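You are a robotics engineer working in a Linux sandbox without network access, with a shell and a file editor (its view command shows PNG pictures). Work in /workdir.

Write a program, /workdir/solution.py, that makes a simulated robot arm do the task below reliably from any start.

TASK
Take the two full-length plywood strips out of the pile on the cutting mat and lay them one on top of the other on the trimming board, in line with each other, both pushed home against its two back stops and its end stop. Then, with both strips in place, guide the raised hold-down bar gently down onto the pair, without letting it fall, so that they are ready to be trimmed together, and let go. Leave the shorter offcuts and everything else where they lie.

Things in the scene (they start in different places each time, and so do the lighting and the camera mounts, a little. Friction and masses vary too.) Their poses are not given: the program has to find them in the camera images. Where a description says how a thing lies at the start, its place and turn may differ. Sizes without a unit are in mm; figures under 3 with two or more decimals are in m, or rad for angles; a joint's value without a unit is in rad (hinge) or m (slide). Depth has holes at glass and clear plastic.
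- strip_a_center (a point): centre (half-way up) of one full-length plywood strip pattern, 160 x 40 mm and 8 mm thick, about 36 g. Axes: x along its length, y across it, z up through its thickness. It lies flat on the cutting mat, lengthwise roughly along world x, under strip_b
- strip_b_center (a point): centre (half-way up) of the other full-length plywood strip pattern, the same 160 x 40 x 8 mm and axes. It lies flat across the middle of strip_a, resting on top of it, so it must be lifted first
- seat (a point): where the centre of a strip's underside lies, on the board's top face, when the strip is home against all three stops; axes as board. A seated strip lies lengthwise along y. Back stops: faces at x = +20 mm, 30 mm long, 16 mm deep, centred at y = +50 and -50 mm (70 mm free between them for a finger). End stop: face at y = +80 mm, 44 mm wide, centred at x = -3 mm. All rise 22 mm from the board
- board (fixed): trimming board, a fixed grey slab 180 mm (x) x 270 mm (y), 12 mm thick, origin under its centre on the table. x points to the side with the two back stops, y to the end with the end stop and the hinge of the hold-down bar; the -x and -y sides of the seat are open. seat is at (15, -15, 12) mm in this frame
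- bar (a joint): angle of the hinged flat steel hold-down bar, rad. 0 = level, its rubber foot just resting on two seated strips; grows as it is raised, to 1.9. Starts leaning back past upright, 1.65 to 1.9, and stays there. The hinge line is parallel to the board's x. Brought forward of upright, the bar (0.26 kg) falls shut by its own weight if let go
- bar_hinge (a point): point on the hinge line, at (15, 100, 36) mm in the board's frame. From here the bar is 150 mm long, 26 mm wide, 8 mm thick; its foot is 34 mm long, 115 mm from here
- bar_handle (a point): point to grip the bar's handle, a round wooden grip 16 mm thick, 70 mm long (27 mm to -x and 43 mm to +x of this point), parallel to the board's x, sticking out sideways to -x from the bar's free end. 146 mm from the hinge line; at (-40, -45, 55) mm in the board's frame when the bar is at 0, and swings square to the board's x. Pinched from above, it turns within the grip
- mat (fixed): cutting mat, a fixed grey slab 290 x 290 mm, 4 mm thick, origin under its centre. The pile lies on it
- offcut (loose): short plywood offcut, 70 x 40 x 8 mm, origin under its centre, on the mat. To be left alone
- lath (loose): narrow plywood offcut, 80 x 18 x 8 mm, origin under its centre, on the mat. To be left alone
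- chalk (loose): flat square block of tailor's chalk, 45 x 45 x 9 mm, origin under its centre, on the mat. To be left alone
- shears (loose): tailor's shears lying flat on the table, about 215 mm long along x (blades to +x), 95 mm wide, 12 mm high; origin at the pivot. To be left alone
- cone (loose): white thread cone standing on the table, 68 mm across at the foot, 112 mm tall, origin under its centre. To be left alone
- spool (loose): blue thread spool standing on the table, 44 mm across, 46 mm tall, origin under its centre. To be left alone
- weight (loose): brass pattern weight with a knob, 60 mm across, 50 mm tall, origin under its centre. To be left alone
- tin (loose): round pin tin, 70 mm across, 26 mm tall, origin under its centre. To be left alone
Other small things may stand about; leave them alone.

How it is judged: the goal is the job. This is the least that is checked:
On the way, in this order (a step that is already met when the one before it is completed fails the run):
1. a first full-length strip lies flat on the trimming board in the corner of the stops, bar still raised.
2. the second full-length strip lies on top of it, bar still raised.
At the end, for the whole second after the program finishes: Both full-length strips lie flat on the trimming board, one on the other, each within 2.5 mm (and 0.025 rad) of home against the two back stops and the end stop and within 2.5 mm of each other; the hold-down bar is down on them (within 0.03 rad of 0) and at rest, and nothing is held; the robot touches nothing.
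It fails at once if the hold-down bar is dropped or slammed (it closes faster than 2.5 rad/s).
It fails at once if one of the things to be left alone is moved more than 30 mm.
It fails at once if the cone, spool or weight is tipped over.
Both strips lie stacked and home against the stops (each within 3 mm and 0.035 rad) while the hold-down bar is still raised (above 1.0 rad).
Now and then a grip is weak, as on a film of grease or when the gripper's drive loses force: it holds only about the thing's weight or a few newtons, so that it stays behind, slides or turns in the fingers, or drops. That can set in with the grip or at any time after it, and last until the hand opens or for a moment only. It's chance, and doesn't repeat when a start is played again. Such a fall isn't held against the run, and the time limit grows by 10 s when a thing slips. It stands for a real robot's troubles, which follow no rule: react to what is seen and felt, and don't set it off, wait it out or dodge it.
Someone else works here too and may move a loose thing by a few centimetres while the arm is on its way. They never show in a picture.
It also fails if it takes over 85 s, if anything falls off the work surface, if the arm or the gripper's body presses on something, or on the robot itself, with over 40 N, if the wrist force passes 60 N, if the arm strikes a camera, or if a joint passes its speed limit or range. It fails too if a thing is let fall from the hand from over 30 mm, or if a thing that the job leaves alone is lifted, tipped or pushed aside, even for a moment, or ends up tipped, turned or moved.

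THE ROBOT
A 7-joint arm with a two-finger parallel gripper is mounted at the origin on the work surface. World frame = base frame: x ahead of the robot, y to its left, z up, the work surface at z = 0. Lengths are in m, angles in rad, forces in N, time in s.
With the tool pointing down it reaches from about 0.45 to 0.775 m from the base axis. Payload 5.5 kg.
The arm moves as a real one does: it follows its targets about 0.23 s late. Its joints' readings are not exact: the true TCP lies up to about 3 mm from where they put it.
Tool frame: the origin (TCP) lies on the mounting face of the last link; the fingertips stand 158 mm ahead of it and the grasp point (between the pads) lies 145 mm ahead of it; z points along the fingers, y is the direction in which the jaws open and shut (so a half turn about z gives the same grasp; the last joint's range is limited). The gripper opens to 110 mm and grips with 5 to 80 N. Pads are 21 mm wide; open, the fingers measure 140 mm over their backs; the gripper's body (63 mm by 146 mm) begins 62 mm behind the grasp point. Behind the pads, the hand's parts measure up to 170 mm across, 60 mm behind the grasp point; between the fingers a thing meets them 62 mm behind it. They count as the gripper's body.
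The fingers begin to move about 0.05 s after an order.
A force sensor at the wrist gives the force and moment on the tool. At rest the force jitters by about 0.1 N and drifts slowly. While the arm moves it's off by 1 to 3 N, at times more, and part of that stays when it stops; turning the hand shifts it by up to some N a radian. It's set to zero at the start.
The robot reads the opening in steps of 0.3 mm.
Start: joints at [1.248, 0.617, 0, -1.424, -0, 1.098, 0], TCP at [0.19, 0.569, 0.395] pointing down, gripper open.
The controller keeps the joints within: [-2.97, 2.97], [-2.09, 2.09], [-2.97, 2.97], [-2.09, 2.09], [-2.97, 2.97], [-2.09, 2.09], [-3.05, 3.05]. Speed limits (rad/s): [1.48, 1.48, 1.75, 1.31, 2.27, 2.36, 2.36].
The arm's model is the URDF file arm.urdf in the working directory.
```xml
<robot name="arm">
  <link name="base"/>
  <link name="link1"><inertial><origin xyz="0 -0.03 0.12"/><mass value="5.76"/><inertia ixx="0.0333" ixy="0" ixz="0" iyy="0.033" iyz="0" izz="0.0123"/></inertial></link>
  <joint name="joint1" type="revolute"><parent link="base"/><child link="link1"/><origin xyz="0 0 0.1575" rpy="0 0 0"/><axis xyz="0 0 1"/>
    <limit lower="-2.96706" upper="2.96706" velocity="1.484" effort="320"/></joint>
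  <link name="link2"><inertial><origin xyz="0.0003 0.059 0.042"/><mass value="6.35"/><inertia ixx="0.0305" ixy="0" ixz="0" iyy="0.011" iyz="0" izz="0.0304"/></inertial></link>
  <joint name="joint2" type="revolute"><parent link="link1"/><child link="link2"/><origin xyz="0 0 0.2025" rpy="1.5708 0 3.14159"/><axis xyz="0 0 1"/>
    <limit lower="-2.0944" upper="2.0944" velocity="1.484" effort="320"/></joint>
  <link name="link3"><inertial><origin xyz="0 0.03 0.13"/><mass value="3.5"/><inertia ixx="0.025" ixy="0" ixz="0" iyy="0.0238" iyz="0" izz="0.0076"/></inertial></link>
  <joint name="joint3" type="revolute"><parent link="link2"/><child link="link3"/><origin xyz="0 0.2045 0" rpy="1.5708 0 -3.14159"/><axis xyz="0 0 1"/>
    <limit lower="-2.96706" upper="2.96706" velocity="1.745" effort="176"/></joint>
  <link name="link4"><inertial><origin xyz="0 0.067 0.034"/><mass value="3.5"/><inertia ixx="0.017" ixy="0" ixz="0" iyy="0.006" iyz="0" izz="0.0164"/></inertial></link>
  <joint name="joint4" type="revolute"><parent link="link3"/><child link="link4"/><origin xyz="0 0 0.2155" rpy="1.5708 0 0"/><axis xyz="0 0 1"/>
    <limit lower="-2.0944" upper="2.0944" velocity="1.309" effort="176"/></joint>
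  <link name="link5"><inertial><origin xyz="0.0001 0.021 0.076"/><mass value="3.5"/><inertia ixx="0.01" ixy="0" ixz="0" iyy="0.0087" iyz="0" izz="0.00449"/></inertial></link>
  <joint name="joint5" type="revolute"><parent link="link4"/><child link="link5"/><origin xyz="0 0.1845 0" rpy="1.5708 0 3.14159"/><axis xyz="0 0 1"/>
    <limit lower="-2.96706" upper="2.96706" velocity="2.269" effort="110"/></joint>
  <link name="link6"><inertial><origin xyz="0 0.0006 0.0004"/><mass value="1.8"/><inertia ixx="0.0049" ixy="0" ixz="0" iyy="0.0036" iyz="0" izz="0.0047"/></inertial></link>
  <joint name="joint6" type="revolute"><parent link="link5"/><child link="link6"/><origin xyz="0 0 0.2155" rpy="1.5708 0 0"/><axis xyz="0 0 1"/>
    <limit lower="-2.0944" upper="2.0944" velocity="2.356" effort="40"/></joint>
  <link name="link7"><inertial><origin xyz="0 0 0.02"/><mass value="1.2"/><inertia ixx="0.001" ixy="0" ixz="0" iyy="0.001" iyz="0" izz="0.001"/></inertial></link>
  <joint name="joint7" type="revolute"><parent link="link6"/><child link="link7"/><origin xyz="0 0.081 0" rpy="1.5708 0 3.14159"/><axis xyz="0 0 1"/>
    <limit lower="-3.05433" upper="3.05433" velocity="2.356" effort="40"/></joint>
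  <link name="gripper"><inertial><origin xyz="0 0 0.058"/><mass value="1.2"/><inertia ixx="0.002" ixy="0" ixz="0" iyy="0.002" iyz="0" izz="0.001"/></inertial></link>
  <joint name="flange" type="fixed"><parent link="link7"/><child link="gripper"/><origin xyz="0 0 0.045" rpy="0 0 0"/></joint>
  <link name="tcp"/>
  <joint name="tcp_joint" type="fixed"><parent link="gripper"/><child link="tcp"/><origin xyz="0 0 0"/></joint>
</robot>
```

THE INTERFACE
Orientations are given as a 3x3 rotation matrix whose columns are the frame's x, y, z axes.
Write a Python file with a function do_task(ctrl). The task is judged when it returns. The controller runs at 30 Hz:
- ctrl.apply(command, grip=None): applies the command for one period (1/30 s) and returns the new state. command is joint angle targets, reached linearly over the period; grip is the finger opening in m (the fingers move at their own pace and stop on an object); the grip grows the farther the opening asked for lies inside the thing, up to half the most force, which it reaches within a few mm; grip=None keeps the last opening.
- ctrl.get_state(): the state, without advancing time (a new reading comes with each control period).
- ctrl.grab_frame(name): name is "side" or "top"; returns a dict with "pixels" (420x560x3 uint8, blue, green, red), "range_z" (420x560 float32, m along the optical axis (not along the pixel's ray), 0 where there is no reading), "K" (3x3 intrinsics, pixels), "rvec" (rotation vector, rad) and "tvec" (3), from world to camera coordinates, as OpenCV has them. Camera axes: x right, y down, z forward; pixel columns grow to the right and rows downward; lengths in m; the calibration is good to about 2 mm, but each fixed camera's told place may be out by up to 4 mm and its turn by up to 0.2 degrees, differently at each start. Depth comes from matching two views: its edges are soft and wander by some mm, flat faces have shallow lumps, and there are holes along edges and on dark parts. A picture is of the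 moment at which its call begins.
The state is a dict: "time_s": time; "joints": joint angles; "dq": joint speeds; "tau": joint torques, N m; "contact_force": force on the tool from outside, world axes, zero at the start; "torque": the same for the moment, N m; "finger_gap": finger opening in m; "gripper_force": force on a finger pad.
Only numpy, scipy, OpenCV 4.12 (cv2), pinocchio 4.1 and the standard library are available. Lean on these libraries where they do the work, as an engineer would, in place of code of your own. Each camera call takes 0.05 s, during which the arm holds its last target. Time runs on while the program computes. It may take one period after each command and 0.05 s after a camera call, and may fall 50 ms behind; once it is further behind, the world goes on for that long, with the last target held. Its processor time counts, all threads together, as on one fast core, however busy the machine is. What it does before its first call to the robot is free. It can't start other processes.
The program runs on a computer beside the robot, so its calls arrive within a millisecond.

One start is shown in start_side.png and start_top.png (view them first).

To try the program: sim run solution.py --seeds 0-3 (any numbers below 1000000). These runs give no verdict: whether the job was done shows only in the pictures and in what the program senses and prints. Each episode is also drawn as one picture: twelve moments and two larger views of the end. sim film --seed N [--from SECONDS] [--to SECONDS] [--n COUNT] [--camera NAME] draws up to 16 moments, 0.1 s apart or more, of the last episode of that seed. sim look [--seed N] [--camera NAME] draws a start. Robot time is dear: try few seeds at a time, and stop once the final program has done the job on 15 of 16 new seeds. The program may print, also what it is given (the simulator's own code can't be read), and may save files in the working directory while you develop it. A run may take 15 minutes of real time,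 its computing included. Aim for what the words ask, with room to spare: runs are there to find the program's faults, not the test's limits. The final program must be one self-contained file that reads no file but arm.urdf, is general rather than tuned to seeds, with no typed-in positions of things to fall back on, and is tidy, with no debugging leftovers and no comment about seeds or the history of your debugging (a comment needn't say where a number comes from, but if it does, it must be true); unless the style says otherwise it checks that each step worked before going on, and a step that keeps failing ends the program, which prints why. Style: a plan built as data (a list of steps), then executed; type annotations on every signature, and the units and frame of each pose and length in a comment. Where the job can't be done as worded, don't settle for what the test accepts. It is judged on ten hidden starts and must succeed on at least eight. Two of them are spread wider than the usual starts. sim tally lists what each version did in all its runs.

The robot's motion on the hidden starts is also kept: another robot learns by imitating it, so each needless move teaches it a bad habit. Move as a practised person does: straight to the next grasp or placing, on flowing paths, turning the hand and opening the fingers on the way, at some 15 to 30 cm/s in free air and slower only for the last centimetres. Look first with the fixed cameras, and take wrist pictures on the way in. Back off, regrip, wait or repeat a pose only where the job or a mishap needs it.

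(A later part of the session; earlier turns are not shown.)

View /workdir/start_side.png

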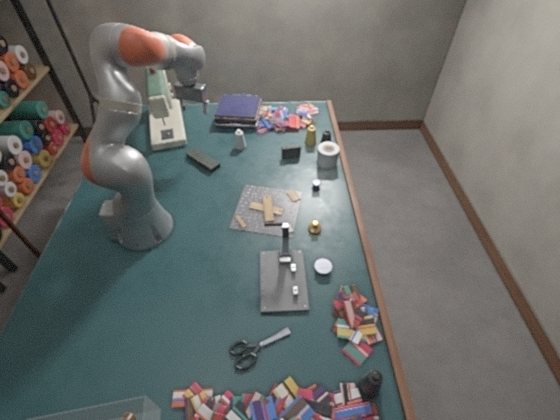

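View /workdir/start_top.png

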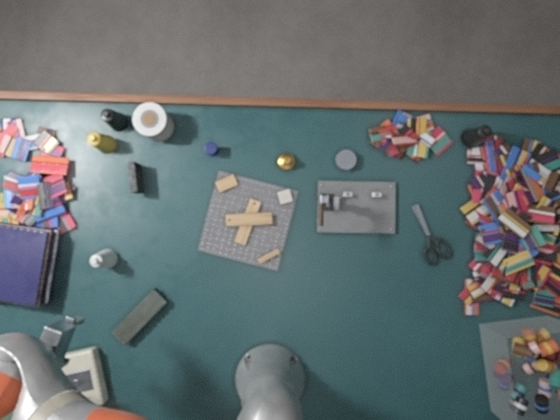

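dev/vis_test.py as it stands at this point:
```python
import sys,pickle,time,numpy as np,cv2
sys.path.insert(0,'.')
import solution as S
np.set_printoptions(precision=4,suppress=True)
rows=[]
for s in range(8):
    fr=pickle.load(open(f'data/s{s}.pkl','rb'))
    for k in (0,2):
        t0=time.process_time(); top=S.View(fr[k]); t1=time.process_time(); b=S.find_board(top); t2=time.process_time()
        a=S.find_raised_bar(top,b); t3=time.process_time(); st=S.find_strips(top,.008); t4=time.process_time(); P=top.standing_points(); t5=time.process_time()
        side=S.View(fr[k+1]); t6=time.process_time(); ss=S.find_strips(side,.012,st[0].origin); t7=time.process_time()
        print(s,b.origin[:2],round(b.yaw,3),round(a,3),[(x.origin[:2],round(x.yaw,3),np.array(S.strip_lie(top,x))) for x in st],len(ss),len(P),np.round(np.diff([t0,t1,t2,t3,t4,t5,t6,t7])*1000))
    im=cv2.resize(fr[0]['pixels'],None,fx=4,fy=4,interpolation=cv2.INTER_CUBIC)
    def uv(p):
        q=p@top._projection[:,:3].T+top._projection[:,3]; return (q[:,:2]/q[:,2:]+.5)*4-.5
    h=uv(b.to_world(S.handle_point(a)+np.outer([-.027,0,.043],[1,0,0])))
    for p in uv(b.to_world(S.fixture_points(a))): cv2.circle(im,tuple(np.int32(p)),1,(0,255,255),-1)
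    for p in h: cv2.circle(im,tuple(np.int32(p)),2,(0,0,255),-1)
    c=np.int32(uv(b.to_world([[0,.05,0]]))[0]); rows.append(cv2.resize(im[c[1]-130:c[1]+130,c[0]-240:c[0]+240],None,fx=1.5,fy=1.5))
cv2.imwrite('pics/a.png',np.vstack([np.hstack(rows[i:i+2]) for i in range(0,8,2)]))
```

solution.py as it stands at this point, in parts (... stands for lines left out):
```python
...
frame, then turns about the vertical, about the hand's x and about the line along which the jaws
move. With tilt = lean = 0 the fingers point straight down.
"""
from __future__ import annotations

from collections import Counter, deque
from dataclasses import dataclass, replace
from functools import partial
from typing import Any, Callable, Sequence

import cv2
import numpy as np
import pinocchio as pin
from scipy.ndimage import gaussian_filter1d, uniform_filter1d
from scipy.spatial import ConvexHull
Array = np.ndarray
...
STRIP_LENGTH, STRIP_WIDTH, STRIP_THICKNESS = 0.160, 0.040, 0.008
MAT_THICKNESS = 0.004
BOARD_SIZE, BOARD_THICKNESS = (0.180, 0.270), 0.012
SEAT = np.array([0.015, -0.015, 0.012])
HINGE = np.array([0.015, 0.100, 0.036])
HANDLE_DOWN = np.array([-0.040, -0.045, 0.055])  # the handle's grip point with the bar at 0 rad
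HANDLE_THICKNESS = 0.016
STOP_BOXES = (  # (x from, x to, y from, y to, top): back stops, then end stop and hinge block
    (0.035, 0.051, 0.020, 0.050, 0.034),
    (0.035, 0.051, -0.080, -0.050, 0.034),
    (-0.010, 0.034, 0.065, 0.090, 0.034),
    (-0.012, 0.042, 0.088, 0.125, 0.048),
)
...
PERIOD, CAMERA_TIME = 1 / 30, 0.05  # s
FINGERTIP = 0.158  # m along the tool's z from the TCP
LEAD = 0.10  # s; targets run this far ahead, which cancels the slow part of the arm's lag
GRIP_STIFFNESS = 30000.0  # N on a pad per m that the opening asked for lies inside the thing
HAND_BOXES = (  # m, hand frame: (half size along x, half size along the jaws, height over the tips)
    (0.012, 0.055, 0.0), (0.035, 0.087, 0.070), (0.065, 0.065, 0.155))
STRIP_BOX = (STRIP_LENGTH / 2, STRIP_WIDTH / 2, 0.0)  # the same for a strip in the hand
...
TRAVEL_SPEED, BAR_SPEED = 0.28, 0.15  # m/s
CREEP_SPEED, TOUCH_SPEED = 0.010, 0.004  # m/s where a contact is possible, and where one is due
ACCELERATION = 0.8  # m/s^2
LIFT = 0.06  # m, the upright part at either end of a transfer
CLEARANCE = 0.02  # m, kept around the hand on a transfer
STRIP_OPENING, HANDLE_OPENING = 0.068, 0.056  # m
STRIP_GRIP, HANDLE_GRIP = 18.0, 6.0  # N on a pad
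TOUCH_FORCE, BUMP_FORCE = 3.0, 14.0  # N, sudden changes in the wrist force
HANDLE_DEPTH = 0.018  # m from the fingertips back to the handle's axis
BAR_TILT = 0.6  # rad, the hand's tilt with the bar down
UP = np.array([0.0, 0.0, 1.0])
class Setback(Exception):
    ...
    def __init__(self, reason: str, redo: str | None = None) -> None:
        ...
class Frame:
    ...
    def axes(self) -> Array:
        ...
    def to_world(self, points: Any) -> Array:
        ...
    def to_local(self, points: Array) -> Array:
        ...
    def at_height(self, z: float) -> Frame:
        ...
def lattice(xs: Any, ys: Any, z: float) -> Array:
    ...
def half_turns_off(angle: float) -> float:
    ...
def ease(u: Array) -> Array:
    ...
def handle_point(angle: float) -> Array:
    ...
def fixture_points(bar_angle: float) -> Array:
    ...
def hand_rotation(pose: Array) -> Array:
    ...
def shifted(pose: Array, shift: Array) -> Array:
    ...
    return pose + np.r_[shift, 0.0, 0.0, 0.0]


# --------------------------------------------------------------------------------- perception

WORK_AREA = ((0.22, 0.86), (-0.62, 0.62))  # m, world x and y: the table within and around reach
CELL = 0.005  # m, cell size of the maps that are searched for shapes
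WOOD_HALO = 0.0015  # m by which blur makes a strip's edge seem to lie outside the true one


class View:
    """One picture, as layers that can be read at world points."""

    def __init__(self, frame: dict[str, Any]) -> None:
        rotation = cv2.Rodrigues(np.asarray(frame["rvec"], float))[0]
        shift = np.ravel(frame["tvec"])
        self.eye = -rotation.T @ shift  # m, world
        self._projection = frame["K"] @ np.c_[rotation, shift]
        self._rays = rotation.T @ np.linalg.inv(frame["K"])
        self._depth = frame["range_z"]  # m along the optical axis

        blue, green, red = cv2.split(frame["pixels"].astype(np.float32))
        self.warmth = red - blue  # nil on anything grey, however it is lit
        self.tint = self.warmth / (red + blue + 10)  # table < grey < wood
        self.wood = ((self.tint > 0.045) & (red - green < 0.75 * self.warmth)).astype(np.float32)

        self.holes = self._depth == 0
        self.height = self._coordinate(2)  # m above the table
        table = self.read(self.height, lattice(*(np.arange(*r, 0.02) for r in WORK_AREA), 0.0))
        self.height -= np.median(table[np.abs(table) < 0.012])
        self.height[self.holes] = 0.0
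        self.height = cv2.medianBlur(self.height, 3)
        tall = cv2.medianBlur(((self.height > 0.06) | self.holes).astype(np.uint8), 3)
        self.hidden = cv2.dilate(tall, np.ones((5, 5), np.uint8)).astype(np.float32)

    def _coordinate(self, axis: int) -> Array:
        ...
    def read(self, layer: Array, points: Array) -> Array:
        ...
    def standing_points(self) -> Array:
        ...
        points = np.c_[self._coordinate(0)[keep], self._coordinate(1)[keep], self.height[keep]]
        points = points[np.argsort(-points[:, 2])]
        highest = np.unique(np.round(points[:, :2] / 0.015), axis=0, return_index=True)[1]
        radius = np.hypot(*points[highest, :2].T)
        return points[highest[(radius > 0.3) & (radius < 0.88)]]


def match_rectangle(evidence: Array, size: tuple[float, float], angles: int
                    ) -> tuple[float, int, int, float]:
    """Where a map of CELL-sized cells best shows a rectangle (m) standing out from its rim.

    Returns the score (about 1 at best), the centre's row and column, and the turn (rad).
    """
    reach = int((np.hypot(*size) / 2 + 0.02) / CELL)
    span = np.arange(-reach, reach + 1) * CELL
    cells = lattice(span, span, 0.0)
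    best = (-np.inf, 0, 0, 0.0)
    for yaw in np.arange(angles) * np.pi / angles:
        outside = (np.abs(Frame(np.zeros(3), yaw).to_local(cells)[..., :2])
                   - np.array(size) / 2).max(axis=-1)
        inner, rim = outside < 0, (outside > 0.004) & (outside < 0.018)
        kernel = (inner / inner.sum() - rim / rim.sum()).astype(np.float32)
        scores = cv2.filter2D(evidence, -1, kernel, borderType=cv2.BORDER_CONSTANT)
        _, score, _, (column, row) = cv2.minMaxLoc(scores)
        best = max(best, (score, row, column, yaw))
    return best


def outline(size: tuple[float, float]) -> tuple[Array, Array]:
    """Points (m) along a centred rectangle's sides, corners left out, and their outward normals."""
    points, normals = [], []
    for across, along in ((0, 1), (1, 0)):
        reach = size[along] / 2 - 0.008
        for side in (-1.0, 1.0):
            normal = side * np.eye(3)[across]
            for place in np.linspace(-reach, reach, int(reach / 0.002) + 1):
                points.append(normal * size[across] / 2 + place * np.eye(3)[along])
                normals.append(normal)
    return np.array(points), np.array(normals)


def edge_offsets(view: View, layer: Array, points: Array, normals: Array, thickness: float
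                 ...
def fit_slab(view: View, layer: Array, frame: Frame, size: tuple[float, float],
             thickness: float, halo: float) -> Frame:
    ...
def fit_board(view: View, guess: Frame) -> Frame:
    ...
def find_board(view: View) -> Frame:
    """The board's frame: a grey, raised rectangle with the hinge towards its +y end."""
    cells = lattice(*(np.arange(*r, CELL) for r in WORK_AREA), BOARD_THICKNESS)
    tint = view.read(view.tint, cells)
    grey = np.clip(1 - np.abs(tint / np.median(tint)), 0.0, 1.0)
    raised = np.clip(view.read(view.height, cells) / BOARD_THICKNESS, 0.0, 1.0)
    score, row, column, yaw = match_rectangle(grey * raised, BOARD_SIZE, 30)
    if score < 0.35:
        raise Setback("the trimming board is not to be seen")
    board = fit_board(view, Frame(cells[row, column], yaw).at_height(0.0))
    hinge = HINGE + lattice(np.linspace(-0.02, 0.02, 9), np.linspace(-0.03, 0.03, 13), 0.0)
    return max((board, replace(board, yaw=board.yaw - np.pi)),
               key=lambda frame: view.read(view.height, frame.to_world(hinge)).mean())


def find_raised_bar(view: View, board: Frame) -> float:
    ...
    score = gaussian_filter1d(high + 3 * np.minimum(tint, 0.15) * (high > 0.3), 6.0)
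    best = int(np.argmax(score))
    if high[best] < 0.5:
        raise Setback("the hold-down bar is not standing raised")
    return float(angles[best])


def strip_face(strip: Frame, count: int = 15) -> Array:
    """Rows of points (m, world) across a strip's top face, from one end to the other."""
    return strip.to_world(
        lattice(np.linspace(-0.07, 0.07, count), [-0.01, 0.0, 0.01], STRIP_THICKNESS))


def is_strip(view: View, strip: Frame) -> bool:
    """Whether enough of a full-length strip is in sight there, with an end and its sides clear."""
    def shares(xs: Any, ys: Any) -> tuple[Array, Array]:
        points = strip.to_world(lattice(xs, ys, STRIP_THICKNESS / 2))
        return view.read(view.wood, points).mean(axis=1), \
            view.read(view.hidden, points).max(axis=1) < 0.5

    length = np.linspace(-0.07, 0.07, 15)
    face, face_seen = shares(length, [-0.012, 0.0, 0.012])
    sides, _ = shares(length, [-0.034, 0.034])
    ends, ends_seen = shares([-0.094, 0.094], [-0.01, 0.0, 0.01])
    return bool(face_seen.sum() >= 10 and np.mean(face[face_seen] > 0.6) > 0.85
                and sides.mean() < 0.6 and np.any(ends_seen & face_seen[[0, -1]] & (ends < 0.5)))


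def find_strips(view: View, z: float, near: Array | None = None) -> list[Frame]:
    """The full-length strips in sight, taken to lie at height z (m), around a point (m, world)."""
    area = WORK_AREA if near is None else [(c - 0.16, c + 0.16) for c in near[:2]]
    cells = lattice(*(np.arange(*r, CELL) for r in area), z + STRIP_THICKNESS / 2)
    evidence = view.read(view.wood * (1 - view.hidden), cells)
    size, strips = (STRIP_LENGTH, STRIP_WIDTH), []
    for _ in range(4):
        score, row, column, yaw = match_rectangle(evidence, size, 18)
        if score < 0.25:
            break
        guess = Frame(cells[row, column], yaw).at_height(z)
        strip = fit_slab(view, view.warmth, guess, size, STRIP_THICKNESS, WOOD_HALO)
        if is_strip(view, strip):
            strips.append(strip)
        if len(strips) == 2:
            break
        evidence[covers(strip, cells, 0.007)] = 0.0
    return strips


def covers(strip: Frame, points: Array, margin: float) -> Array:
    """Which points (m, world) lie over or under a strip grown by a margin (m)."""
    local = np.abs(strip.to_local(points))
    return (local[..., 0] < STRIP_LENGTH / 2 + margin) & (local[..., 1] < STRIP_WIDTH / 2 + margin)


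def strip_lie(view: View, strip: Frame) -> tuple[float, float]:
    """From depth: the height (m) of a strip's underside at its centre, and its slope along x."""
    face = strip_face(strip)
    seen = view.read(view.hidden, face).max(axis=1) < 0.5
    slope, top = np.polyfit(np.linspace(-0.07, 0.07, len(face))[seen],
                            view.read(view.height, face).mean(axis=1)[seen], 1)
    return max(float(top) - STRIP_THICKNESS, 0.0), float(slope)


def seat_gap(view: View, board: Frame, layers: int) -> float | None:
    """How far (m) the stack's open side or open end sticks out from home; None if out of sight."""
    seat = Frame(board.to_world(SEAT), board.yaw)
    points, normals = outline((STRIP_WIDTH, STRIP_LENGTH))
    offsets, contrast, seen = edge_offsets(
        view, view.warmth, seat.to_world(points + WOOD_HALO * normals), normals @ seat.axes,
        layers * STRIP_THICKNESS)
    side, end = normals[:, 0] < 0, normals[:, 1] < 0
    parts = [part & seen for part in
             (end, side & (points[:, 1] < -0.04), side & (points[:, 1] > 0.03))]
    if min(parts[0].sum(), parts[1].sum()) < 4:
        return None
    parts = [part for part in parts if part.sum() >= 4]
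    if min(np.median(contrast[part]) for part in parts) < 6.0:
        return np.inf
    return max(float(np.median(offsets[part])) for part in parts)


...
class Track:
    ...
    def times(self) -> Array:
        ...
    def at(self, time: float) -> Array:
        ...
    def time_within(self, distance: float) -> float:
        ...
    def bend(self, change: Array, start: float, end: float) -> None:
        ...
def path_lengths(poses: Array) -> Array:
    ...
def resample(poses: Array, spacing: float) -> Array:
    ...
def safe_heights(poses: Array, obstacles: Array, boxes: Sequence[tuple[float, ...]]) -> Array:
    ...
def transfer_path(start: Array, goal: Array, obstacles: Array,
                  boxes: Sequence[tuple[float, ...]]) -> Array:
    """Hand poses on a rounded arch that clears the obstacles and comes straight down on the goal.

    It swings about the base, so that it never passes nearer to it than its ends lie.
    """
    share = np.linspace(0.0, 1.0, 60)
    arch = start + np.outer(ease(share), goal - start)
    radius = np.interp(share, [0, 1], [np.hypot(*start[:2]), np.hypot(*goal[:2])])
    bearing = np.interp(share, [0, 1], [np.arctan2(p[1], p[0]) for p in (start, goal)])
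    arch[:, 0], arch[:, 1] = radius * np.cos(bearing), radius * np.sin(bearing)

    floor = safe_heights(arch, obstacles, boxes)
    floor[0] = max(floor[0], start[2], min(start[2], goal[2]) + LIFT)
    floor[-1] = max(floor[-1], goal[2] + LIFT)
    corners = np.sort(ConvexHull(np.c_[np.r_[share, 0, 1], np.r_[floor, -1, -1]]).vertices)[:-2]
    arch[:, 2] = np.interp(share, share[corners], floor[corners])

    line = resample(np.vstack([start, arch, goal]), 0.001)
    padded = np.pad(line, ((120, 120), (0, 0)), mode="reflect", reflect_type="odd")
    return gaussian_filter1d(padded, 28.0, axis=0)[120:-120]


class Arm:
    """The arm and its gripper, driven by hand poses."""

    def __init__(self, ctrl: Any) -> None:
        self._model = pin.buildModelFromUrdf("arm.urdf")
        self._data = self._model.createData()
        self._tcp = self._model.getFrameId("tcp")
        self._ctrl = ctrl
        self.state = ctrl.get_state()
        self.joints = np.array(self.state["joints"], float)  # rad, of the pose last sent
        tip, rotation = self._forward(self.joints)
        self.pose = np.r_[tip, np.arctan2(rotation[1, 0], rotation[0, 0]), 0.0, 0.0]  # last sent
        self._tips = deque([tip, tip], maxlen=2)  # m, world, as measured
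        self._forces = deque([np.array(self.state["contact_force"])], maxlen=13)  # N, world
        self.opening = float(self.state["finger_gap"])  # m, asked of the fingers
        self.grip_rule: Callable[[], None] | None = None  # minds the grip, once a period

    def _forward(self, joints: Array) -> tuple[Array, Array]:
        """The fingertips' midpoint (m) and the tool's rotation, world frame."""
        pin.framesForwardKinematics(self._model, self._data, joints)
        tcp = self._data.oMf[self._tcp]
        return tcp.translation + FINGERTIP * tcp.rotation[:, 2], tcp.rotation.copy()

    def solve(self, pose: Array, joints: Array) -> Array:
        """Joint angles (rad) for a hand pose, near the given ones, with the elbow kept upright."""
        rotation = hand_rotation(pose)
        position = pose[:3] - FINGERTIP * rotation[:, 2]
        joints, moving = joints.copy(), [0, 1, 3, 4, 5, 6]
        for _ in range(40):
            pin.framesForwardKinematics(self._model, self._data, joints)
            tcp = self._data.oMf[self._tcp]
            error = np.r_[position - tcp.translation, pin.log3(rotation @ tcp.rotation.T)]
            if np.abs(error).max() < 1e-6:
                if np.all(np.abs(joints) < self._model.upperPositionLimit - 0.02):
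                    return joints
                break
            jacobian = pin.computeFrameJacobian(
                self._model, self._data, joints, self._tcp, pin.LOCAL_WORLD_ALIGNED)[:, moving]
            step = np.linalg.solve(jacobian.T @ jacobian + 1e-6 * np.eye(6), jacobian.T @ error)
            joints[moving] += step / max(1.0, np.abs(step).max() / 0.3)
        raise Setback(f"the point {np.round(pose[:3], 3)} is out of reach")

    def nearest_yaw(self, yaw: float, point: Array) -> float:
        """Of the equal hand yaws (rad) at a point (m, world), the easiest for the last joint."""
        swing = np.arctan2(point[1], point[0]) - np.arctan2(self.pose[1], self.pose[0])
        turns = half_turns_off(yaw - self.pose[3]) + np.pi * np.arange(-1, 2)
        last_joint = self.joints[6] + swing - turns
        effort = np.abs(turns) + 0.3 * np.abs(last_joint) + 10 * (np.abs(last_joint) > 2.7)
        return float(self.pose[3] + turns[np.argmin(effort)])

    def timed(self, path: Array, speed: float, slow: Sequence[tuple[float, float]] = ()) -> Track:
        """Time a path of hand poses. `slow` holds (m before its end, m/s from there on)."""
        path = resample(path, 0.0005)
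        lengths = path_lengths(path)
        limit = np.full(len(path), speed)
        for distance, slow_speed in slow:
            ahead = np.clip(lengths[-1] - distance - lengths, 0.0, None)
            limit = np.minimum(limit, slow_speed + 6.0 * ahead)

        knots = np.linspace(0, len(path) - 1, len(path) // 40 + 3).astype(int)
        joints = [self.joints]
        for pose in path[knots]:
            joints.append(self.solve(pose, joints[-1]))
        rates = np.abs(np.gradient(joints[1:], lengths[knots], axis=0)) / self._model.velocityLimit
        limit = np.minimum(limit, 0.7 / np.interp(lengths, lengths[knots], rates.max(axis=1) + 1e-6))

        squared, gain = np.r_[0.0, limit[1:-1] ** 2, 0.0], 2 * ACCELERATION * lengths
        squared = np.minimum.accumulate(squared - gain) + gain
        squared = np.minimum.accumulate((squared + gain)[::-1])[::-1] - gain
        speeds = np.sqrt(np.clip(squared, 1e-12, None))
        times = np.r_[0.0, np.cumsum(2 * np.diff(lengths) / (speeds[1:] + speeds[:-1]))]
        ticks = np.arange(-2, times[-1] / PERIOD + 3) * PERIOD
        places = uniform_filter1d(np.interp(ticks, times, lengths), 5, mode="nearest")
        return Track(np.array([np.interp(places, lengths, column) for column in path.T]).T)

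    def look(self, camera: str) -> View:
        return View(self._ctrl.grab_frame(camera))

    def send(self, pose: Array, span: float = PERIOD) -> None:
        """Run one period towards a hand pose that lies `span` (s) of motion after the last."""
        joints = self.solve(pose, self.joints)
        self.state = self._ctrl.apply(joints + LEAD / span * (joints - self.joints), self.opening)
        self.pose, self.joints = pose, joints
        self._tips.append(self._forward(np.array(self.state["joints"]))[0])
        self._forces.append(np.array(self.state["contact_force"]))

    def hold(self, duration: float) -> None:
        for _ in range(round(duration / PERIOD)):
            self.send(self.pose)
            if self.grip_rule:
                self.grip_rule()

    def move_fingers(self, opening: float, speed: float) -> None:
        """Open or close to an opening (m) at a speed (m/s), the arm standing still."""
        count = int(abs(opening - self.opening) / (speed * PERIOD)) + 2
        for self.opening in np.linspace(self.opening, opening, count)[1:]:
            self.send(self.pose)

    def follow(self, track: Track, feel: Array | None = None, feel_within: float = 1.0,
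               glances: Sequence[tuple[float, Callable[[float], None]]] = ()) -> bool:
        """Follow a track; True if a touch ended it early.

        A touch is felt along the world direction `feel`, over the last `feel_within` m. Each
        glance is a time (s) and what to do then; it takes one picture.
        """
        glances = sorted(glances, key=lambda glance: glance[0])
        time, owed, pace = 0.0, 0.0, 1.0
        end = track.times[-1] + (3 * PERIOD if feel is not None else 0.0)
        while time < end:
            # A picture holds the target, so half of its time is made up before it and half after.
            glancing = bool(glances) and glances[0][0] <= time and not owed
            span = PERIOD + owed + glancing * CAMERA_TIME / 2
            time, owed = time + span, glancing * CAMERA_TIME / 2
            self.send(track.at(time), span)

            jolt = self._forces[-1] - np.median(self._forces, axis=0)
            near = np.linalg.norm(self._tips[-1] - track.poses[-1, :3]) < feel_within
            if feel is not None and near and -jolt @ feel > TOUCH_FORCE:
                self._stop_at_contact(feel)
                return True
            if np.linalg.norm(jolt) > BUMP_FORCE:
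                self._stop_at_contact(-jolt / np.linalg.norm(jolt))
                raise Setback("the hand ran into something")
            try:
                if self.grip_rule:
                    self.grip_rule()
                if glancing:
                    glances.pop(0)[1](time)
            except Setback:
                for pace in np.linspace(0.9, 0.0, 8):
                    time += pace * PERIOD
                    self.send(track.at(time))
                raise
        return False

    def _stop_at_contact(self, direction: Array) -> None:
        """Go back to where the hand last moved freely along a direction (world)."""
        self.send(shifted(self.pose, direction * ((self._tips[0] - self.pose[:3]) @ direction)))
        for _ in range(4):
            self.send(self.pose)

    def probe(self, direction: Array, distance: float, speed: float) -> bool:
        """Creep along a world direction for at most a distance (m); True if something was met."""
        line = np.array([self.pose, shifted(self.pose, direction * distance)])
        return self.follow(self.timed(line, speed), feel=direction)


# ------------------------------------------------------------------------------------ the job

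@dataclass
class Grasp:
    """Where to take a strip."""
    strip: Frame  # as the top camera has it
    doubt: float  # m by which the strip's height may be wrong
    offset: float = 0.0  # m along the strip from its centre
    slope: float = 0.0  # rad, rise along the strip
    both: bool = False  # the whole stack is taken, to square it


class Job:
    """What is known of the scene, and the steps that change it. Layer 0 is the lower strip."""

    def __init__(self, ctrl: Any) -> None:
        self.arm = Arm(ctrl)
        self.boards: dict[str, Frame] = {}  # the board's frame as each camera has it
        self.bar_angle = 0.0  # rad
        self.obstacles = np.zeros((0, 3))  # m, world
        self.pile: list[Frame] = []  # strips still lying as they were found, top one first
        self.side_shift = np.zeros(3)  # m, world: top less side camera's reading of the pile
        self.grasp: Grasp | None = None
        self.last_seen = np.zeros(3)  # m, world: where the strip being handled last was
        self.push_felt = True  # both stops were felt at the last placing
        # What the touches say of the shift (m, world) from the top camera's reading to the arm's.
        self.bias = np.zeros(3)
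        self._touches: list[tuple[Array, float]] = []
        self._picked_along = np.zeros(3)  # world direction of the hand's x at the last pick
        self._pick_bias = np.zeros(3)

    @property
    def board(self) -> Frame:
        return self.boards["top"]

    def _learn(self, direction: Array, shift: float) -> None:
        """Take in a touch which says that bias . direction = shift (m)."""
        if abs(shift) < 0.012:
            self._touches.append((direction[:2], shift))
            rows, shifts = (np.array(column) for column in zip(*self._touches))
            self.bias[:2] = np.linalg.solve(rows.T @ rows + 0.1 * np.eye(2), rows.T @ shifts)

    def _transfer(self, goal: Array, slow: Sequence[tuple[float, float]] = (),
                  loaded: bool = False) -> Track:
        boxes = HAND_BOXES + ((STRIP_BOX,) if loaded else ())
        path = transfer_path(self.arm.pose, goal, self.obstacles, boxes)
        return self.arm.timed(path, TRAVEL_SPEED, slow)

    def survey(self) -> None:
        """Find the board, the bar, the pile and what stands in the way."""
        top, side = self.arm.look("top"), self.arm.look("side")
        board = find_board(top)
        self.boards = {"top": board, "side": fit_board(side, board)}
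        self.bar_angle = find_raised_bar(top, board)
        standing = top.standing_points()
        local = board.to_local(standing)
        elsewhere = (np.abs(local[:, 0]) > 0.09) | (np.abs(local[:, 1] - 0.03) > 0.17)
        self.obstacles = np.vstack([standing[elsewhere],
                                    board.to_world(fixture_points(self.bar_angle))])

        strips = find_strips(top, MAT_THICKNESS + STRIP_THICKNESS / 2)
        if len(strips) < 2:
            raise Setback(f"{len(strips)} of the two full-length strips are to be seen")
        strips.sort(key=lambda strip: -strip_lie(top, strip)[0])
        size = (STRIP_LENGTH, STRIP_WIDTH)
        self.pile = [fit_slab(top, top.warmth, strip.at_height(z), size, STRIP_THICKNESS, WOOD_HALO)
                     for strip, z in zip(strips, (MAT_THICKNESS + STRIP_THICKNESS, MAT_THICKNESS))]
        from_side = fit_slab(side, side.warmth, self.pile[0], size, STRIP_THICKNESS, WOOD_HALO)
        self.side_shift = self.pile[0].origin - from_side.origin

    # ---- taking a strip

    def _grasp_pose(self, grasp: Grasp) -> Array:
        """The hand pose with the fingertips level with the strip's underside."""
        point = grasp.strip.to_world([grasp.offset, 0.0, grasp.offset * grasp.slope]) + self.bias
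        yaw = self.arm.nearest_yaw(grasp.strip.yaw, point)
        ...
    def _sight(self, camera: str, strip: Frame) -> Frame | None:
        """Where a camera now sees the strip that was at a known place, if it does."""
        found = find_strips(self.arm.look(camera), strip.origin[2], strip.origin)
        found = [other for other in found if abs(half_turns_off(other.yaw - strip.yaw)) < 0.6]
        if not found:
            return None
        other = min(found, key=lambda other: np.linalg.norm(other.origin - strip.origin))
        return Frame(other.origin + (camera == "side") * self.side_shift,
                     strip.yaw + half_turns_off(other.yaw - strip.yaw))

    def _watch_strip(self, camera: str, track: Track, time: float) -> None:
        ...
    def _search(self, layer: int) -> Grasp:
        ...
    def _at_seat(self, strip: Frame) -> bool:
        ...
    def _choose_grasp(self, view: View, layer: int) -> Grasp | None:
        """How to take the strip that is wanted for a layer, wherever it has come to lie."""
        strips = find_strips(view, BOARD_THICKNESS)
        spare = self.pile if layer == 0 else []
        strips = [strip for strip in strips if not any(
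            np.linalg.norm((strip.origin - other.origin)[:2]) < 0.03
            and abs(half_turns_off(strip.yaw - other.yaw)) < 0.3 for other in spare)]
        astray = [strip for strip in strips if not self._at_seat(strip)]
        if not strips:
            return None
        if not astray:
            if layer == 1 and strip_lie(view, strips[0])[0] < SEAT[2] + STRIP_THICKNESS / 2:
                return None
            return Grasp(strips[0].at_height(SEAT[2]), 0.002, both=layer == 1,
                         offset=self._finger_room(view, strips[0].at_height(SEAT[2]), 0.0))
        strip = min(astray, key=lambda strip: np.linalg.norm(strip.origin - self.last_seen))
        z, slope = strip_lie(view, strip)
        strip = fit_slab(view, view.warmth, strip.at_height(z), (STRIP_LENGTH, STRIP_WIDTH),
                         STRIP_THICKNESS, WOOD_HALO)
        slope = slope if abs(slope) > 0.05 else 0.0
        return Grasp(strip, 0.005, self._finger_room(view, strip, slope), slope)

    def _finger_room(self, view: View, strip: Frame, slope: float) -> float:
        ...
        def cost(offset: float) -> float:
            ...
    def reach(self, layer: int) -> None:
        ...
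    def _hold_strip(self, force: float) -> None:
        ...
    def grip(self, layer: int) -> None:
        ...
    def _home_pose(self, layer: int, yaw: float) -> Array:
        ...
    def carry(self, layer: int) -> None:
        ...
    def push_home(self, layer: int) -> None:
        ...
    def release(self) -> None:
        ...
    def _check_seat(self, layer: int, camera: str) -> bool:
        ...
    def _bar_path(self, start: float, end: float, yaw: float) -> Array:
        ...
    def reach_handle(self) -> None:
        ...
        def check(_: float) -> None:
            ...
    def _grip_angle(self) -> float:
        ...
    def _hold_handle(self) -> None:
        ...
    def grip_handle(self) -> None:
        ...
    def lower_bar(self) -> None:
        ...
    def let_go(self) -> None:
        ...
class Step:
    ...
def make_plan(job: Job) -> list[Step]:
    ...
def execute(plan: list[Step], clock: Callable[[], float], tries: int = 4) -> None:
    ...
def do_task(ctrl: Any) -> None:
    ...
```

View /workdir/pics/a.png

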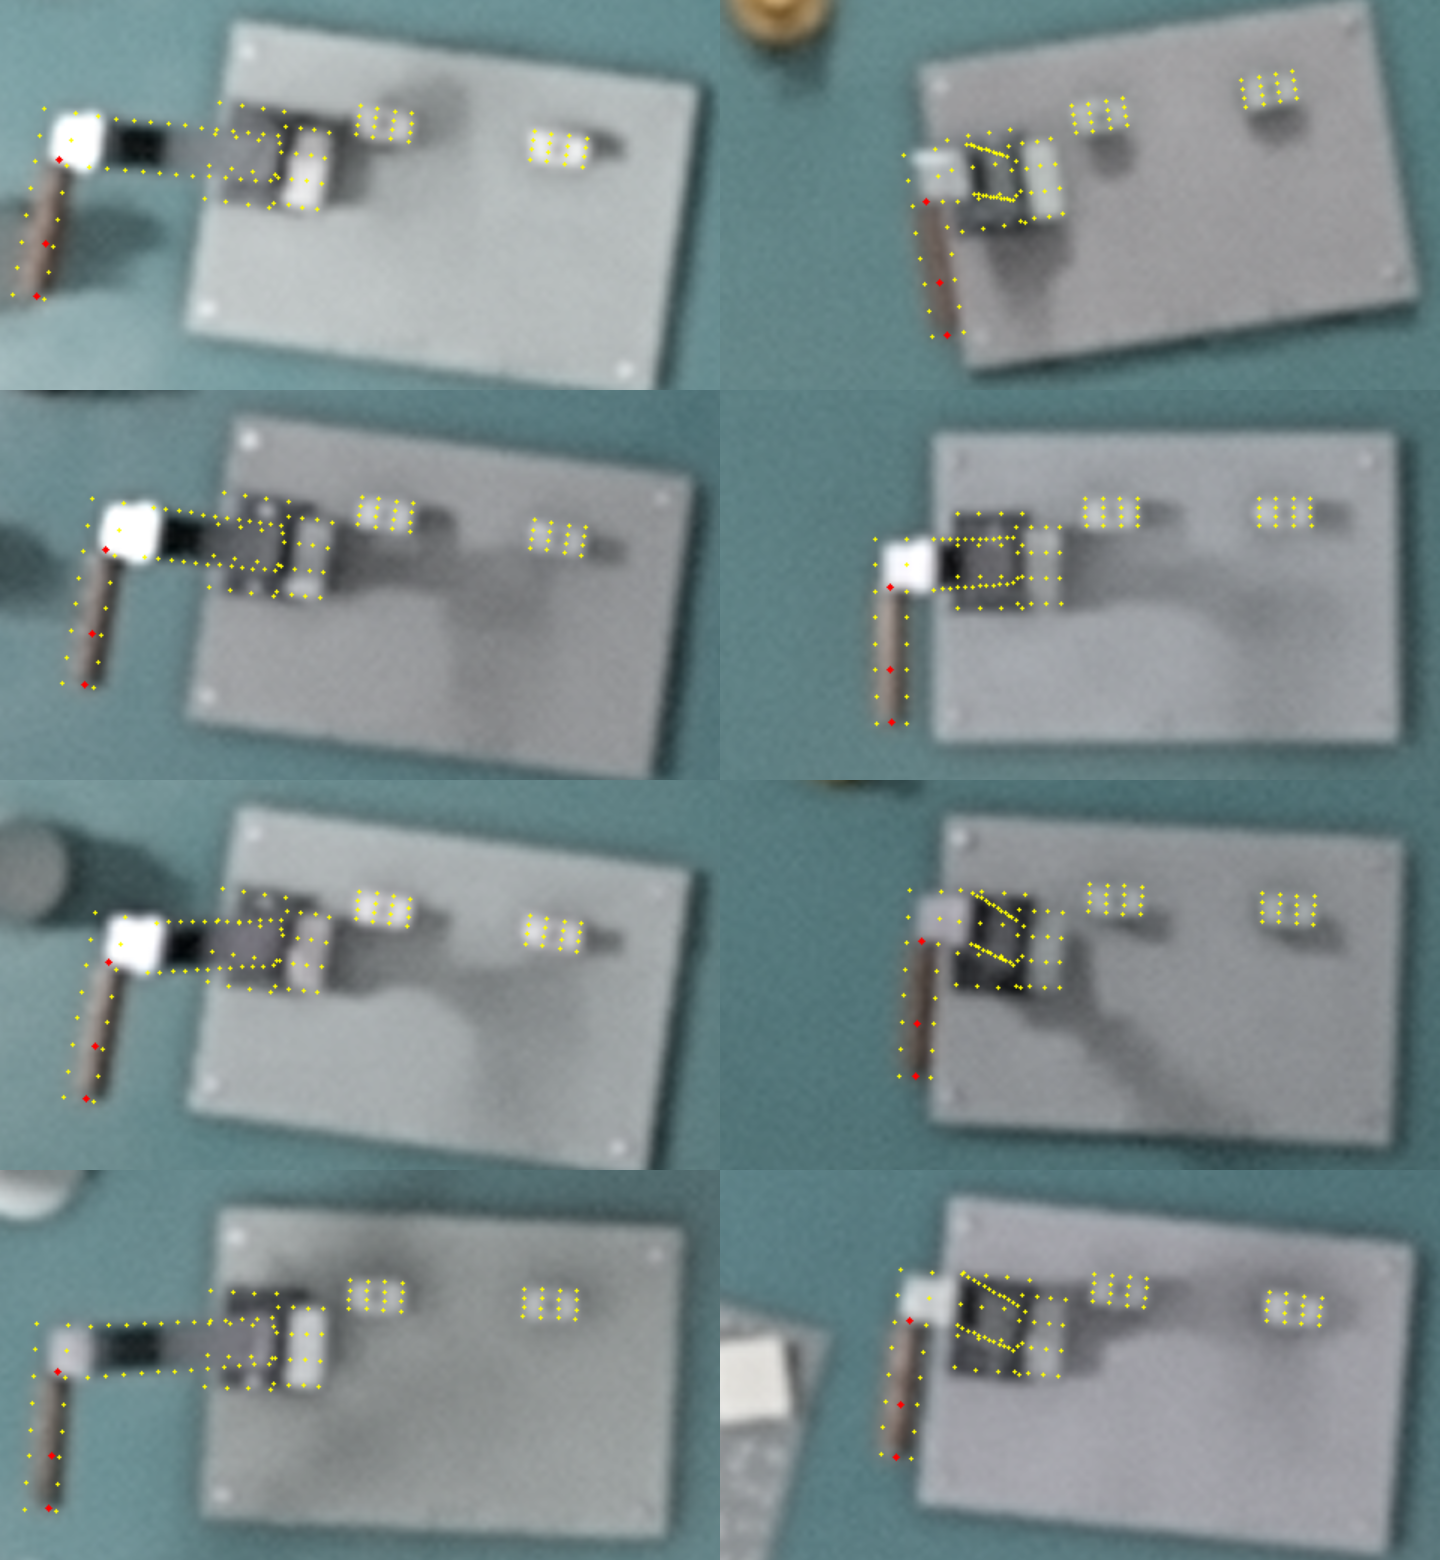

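```bash
cd /workdir; python3 - <<'E'
import sys,pickle,numpy as np,cv2
sys.path.insert(0,'.')
import solution as S
rows=[]
for s in range(8):
    fr=pickle.load(open(f'data/s{s}.pkl','rb'))
    top=S.View(fr[0]); side=S.View(fr[1]); c=S.find_strips(top,.008)[0].origin
    cells=S.lattice(c[0]-np.arange(-.16,.16,.0014),c[1]-np.arange(-.16,.16,.0014),.012)
    rows.append(np.vstack([np.dstack([v.read(v.hidden,cells),v.read(v.wood,cells),np.clip(v.read(v.tint,cells)/.2,0,1)])*255 for v in (top,side)]))
    print(s,[np.round(np.percentile(v.read(v.tint,cells),[40,95]),3) for v in (top,side)])
cv2.imwrite('pics/a.png',np.hstack(rows))
E
```

View /workdir/pics/a.png

```text
0 [array([-0.016,  0.133]), array([-0.007,  0.119])]
1 [array([-0.022,  0.132]), array([-0.025,  0.113])]
2 [array([-0.013,  0.135]), array([0.007, 0.124])]
3 [array([-0.017,  0.129]), array([-0.013,  0.088])]
4 [array([-0.019,  0.142]), array([-0.012,  0.11 ])]
5 [array([-0.019,  0.133]), array([-0.008,  0.122])]
6 [array([-0.027,  0.131]), array([-0.016,  0.147])]
7 [array([-0.022,  0.135]), array([-0.011,  0.088])]
[ WARN:0@2.233] global loadsave.cpp:1063 imwrite_ Unsupported depth image for selected encoder is fallbacked to CV_8U.
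```

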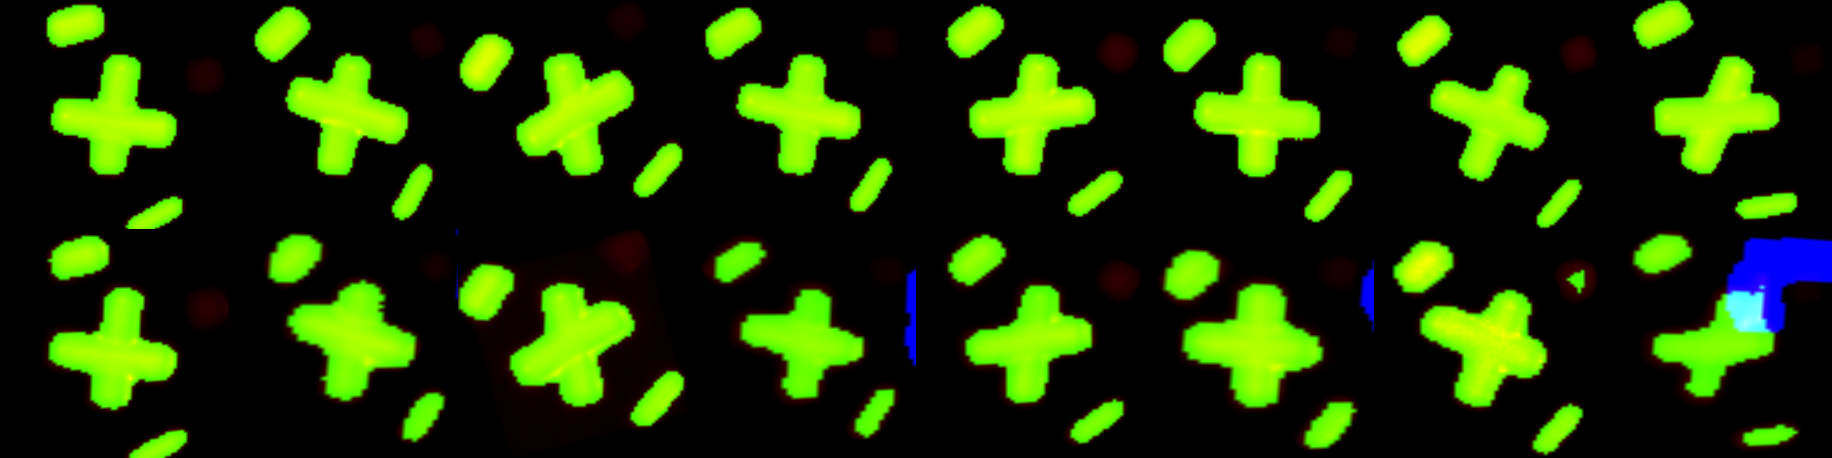

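```bash
cd /workdir; python3 - <<'E'
import re
s=open('solution.py').read()
def rep(a,b,new):
    global s
    i=s.index(a); j=s.index(b,i); s=s[:i]+new+s[j:]
rep('def match_rectangle','def outline','''@cache
def rectangle_kernel(size: tuple[float, float], yaw: float) -> Array:
    """A filter for maps of CELL-sized cells: a turned rectangle's (m, rad) inside less its rim."""
    reach = int((np.hypot(*size) / 2 + 0.02) / CELL)
    span = np.arange(-reach, reach + 1) * CELL
    local = Frame(np.zeros(3), yaw).to_local(lattice(span, span, 0.0))
    outside = (np.abs(local[..., :2]) - np.array(size) / 2).max(axis=-1)
    inner, rim = outside < 0, (outside > 0.004) & (outside < 0.018)
    return (inner / inner.sum() - rim / rim.sum()).astype(np.float32)


def match_rectangles(evidence: Array, cells: Array, size: tuple[float, float], yaws: Array
                     ) -> Iterator[tuple[float, Frame]]:
    """Distinct places where a map shows a rectangle (m), best first, with scores of up to 1."""
    scores = np.array([cv2.filter2D(evidence, -1, rectangle_kernel(size, yaw),
                                    borderType=cv2.BORDER_CONSTANT) for yaw in yaws])
    while True:
        turn, row, column = np.unravel_index(np.argmax(scores), scores.shape)
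        found = Frame(cells[row, column], float(yaws[turn]))
        yield float(scores[turn, row, column]), found
        near = np.all(np.abs(found.to_local(cells)[..., :2]) < 0.6 * np.array(size), axis=-1)
        for alike in np.flatnonzero(np.abs(half_turns_off(yaws - found.yaw)) < 0.4):
            scores[alike, near] = 0.0


''')
s=s.replace('''    score, row, column, yaw = match_rectangle(grey * raised, BOARD_SIZE, 30)
''','''    score, guess = next(match_rectangles(grey * raised, cells, BOARD_SIZE, SEARCH_YAWS))
''').replace('fit_board(view, Frame(cells[row, column], yaw).at_height(0.0))','fit_board(view, guess.at_height(0.0))')
s=s.replace('WOOD_HALO = 0.0015','SEARCH_YAWS = np.arange(20) * np.pi / 20  # rad\nWOOD_HALO = 0.0015')
s=s.replace('from functools import partial','from functools import cache, partial\nfrom itertools import islice').replace('Callable, Sequence','Callable, Iterator, Sequence')
s=s.replace("self.wood = ((self.tint > 0.045) & (red - green < 0.75 * self.warmth)).astype(np.float32)","self.wood = np.clip(self.tint / 0.14, 0.0, 1.0) * (red - green < 0.75 * self.warmth)")
rep('def strip_face','def covers','''def is_strip(view: View, strip: Frame) -> bool:
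    """Whether enough of a full-length strip is in sight there, with an end and its sides clear."""
    def wood_rows(xs: Any, ys: Any) -> tuple[Array, Array]:
        points = strip.to_world(lattice(xs, ys, STRIP_THICKNESS / 2))
        return view.read(view.wood, points).mean(axis=1), \\
            view.read(view.hidden, points).max(axis=1) < 0.5

    face, face_seen = wood_rows(STRIP_STATIONS, [-0.012, 0.0, 0.012])
    if face_seen.sum() < 10:
        return False
    level = np.median(face[face_seen])
    sides, _ = wood_rows(STRIP_STATIONS, [-0.034, 0.034])
    ends, ends_seen = wood_rows([-0.094, 0.094], [-0.01, 0.0, 0.01])
    return bool(level > 0.35 and np.mean(face[face_seen] > 0.6 * level) > 0.9
                and sides.mean() < 0.65 * level
                and np.any(ends_seen & face_seen[[0, -1]] & (ends < 0.5 * level)))


def fit_strip(view: View, guess: Frame) -> Frame:
    return fit_slab(view, view.warmth, guess, (STRIP_LENGTH, STRIP_WIDTH), STRIP_THICKNESS,
                    WOOD_HALO)


def find_strips(view: View, z: float, like: Frame | None = None) -> list[Frame]:
    """The strips in sight, taken to lie at height z (m); or just the one that lies much `like`."""
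    area, yaws, wanted = WORK_AREA, SEARCH_YAWS, 2
    if like is not None:
        area, wanted = [(c - 0.16, c + 0.16) for c in like.origin[:2]], 1
        yaws = yaws[np.abs(half_turns_off(yaws - like.yaw)) < 0.5]
    cells = lattice(*(np.arange(*r, CELL) for r in area), z + STRIP_THICKNESS / 2)
    evidence = view.read(view.wood * (1 - view.hidden), cells)
    strips: list[Frame] = []
    matches = match_rectangles(evidence, cells, (STRIP_LENGTH, STRIP_WIDTH), yaws)
    for score, guess in islice(matches, 3 * wanted):
        if score < 0.2:
            break
        strip = fit_strip(view, guess.at_height(z))
        known = any(covers(other, centre_line(strip), 0.0).mean() > 0.8 for other in strips)
        if is_strip(view, strip) and not known:
            strips.append(strip)
        if len(strips) == wanted:
            break
    return strips


def centre_line(strip: Frame) -> Array:
    """Rows of points (m, world) along the middle of a strip's top face."""
    return strip.to_world(lattice(STRIP_STATIONS, [-0.007, 0.0, 0.007], STRIP_THICKNESS))


''')
s=s.replace('WOOD_HALO = 0.0015','STRIP_STATIONS = np.linspace(-0.07, 0.07, 15)  # m along a strip, where it is sampled\nWOOD_HALO = 0.0015')
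rep('def strip_lie','def seat_gap','''def strip_lie(view: View, strip: Frame, other: Frame | None = None) -> tuple[float, float]:
    """From depth: the height (m) of a strip's underside at its centre, and its slope along x.

    The part that an `other` strip crosses is left out.
    """
    line = centre_line(strip)
    use = view.read(view.hidden, line).max(axis=1) < 0.5
    if other is not None:
        apart = use & ~covers(other, line[:, 1], 0.008)
        use = apart if apart.sum() >= 4 else use
    if use.sum() < 4:
        return float(strip.origin[2]), 0.0
    slope, top = np.polyfit(STRIP_STATIONS[use], view.read(view.height, line).mean(axis=1)[use], 1)
    return float(top) - STRIP_THICKNESS, float(slope)


''')
rep('        strips.sort(key=lambda strip: -strip_lie','    # ---- taking','''        first, second = strips
        rise = np.mean([strip_lie(view, first, second)[0] - strip_lie(view, second, first)[0]
                        for view in (top, top, side)])
        # Where depth cannot tell, the lower strip is the one that lies more along world x.
        if rise + 0.002 * (np.cos(second.yaw) ** 2 - np.cos(first.yaw) ** 2) < 0:
            first, second = second, first
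        self.pile = [fit_strip(top, first.at_height(MAT_THICKNESS + STRIP_THICKNESS)),
                     fit_strip(top, second.at_height(MAT_THICKNESS))]
        self.side_shift = self.pile[0].origin - fit_strip(side, self.pile[0]).origin

''')
rep('        found = find_strips(self.arm.look(camera)','        return Frame(other.origin','''        found = find_strips(self.arm.look(camera), strip.origin[2], like=strip)
        if not found:
            return None
        other = found[0]
''')
s=s.replace('''        strip = fit_slab(view, view.warmth, strip.at_height(z), (STRIP_LENGTH, STRIP_WIDTH),
                         STRIP_THICKNESS, WOOD_HALO)
''','''        strip = fit_strip(view, strip.at_height(max(z, 0.0)))
''')
open('solution.py','w').write(s)
E
cat > dev/vis_test.py <<'E'
import sys,pickle,time,numpy as np,cv2
sys.path.insert(0,'.')
import solution as S
np.set_printoptions(precision=1,suppress=True)
for s in range(8):
    fr=pickle.load(open(f'data/s{s}.pkl','rb'))
    for k in (0,2):
        top=S.View(fr[k]); side=S.View(fr[k+1]); t0=time.process_time(); st=S.find_strips(top,.008); t1=time.process_time()
        st.sort(key=lambda f:abs(np.cos(f.yaw)))
        a,b=st
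        ss=[S.find_strips(side,z,x) for x,z in zip(st,(.012,.004))]; t2=time.process_time()
        print(s,[round(1000*(S.strip_lie(v,a,b)[0]-S.strip_lie(v,b,a)[0]),1) for v in (top,side)],[round(1000*S.strip_lie(top,x,y)[0],1) for x,y in ((a,b),(b,a))],[(np.r_[(y[0].origin-x.origin)[:2],S.half_turns_off(y[0].yaw-x.yaw)]*1000 if y else None) for x,y in zip(st,ss)],np.round(np.diff([t0,t1,t2])*1000))
E
OMP_NUM_THREADS=1 python3 dev/vis_test.py
```

```text
0 [5.2, 8.9] [9.8, 4.6] [array([-5.3,  0.7,  1.7]), array([-6.2, -0.4,  4.5])] [83. 21.]
0 [6.2, 6.9] [10.3, 4.1] [array([-5.4,  0.6,  2. ]), array([-6.1, -0.4,  4.9])] [76. 19.]
1 [9.4, 5.3] [13.3, 3.9] [array([  4.6, -10.9,   1.3]), array([ 4.4, -8.9,  0.6])] [75. 20.]
1 [9.6, 5.3] [13.1, 3.4] [array([  4.7, -10.8,   1.3]), array([ 4.3, -8.8,  1.1])] [65. 19.]
2 [6.7, 6.8] [10.7, 4.0] [array([-1.2,  4. ,  8.7]), array([-0.9,  3.4, -3.4])] [66. 16.]
2 [7.4, 9.0] [11.5, 4.1] [array([-1.1,  4.1,  9. ]), array([-0.8,  3.2,  1.4])] [95. 26.]
3 [6.5, 11.1] [9.2, 2.7] [array([ 1.4, -4.9, -1.9]), array([ 1.3, -1.8, -3.9])] [89. 19.]
3 [7.4, 6.2] [9.9, 2.4] [array([ 1.5, -5.3, -5. ]), array([ 0.8, -1.8, -7.5])] [94. 25.]
4 [8.6, 5.7] [10.9, 2.3] [array([-0.3,  1.9,  5.8]), array([ 0.3,  1.5, -2.9])] [96. 28.]
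4 [6.2, 7.9] [9.7, 3.5] [array([-0.2,  2.2,  9.4]), array([ 0.3,  1.5, -5. ])] [91. 26.]
5 [9.9, 8.3] [12.6, 2.7] [array([-1.6,  3.1,  0.3]), array([-1.5,  4.9, 18.4])] [97. 26.]
5 [9.7, 10.4] [12.9, 3.2] [array([-1.5,  3. ,  2.6]), array([-1.5,  4.9, 22.8])] [95. 28.]
6 [9.3, 4.3] [10.7, 1.4] [array([  3.3,   4.8, -10.1]), array([4. , 5.3, 4.5])] [89. 23.]
6 [8.8, 6.1] [9.6, 0.7] [array([  3.5,   5.1, -11.3]), array([ 3.7,  5.5, 11.6])] [87. 24.]
7 [8.3, 5.7] [11.2, 2.9] [array([-2.5,  3.7,  9.4]), None] [80. 28.]
7 [8.2, 0.7] [10.9, 2.7] [array([-2.6,  3.4,  8.8]), array([ -2. ,   4.5, -27.6])] [79. 25.]
```

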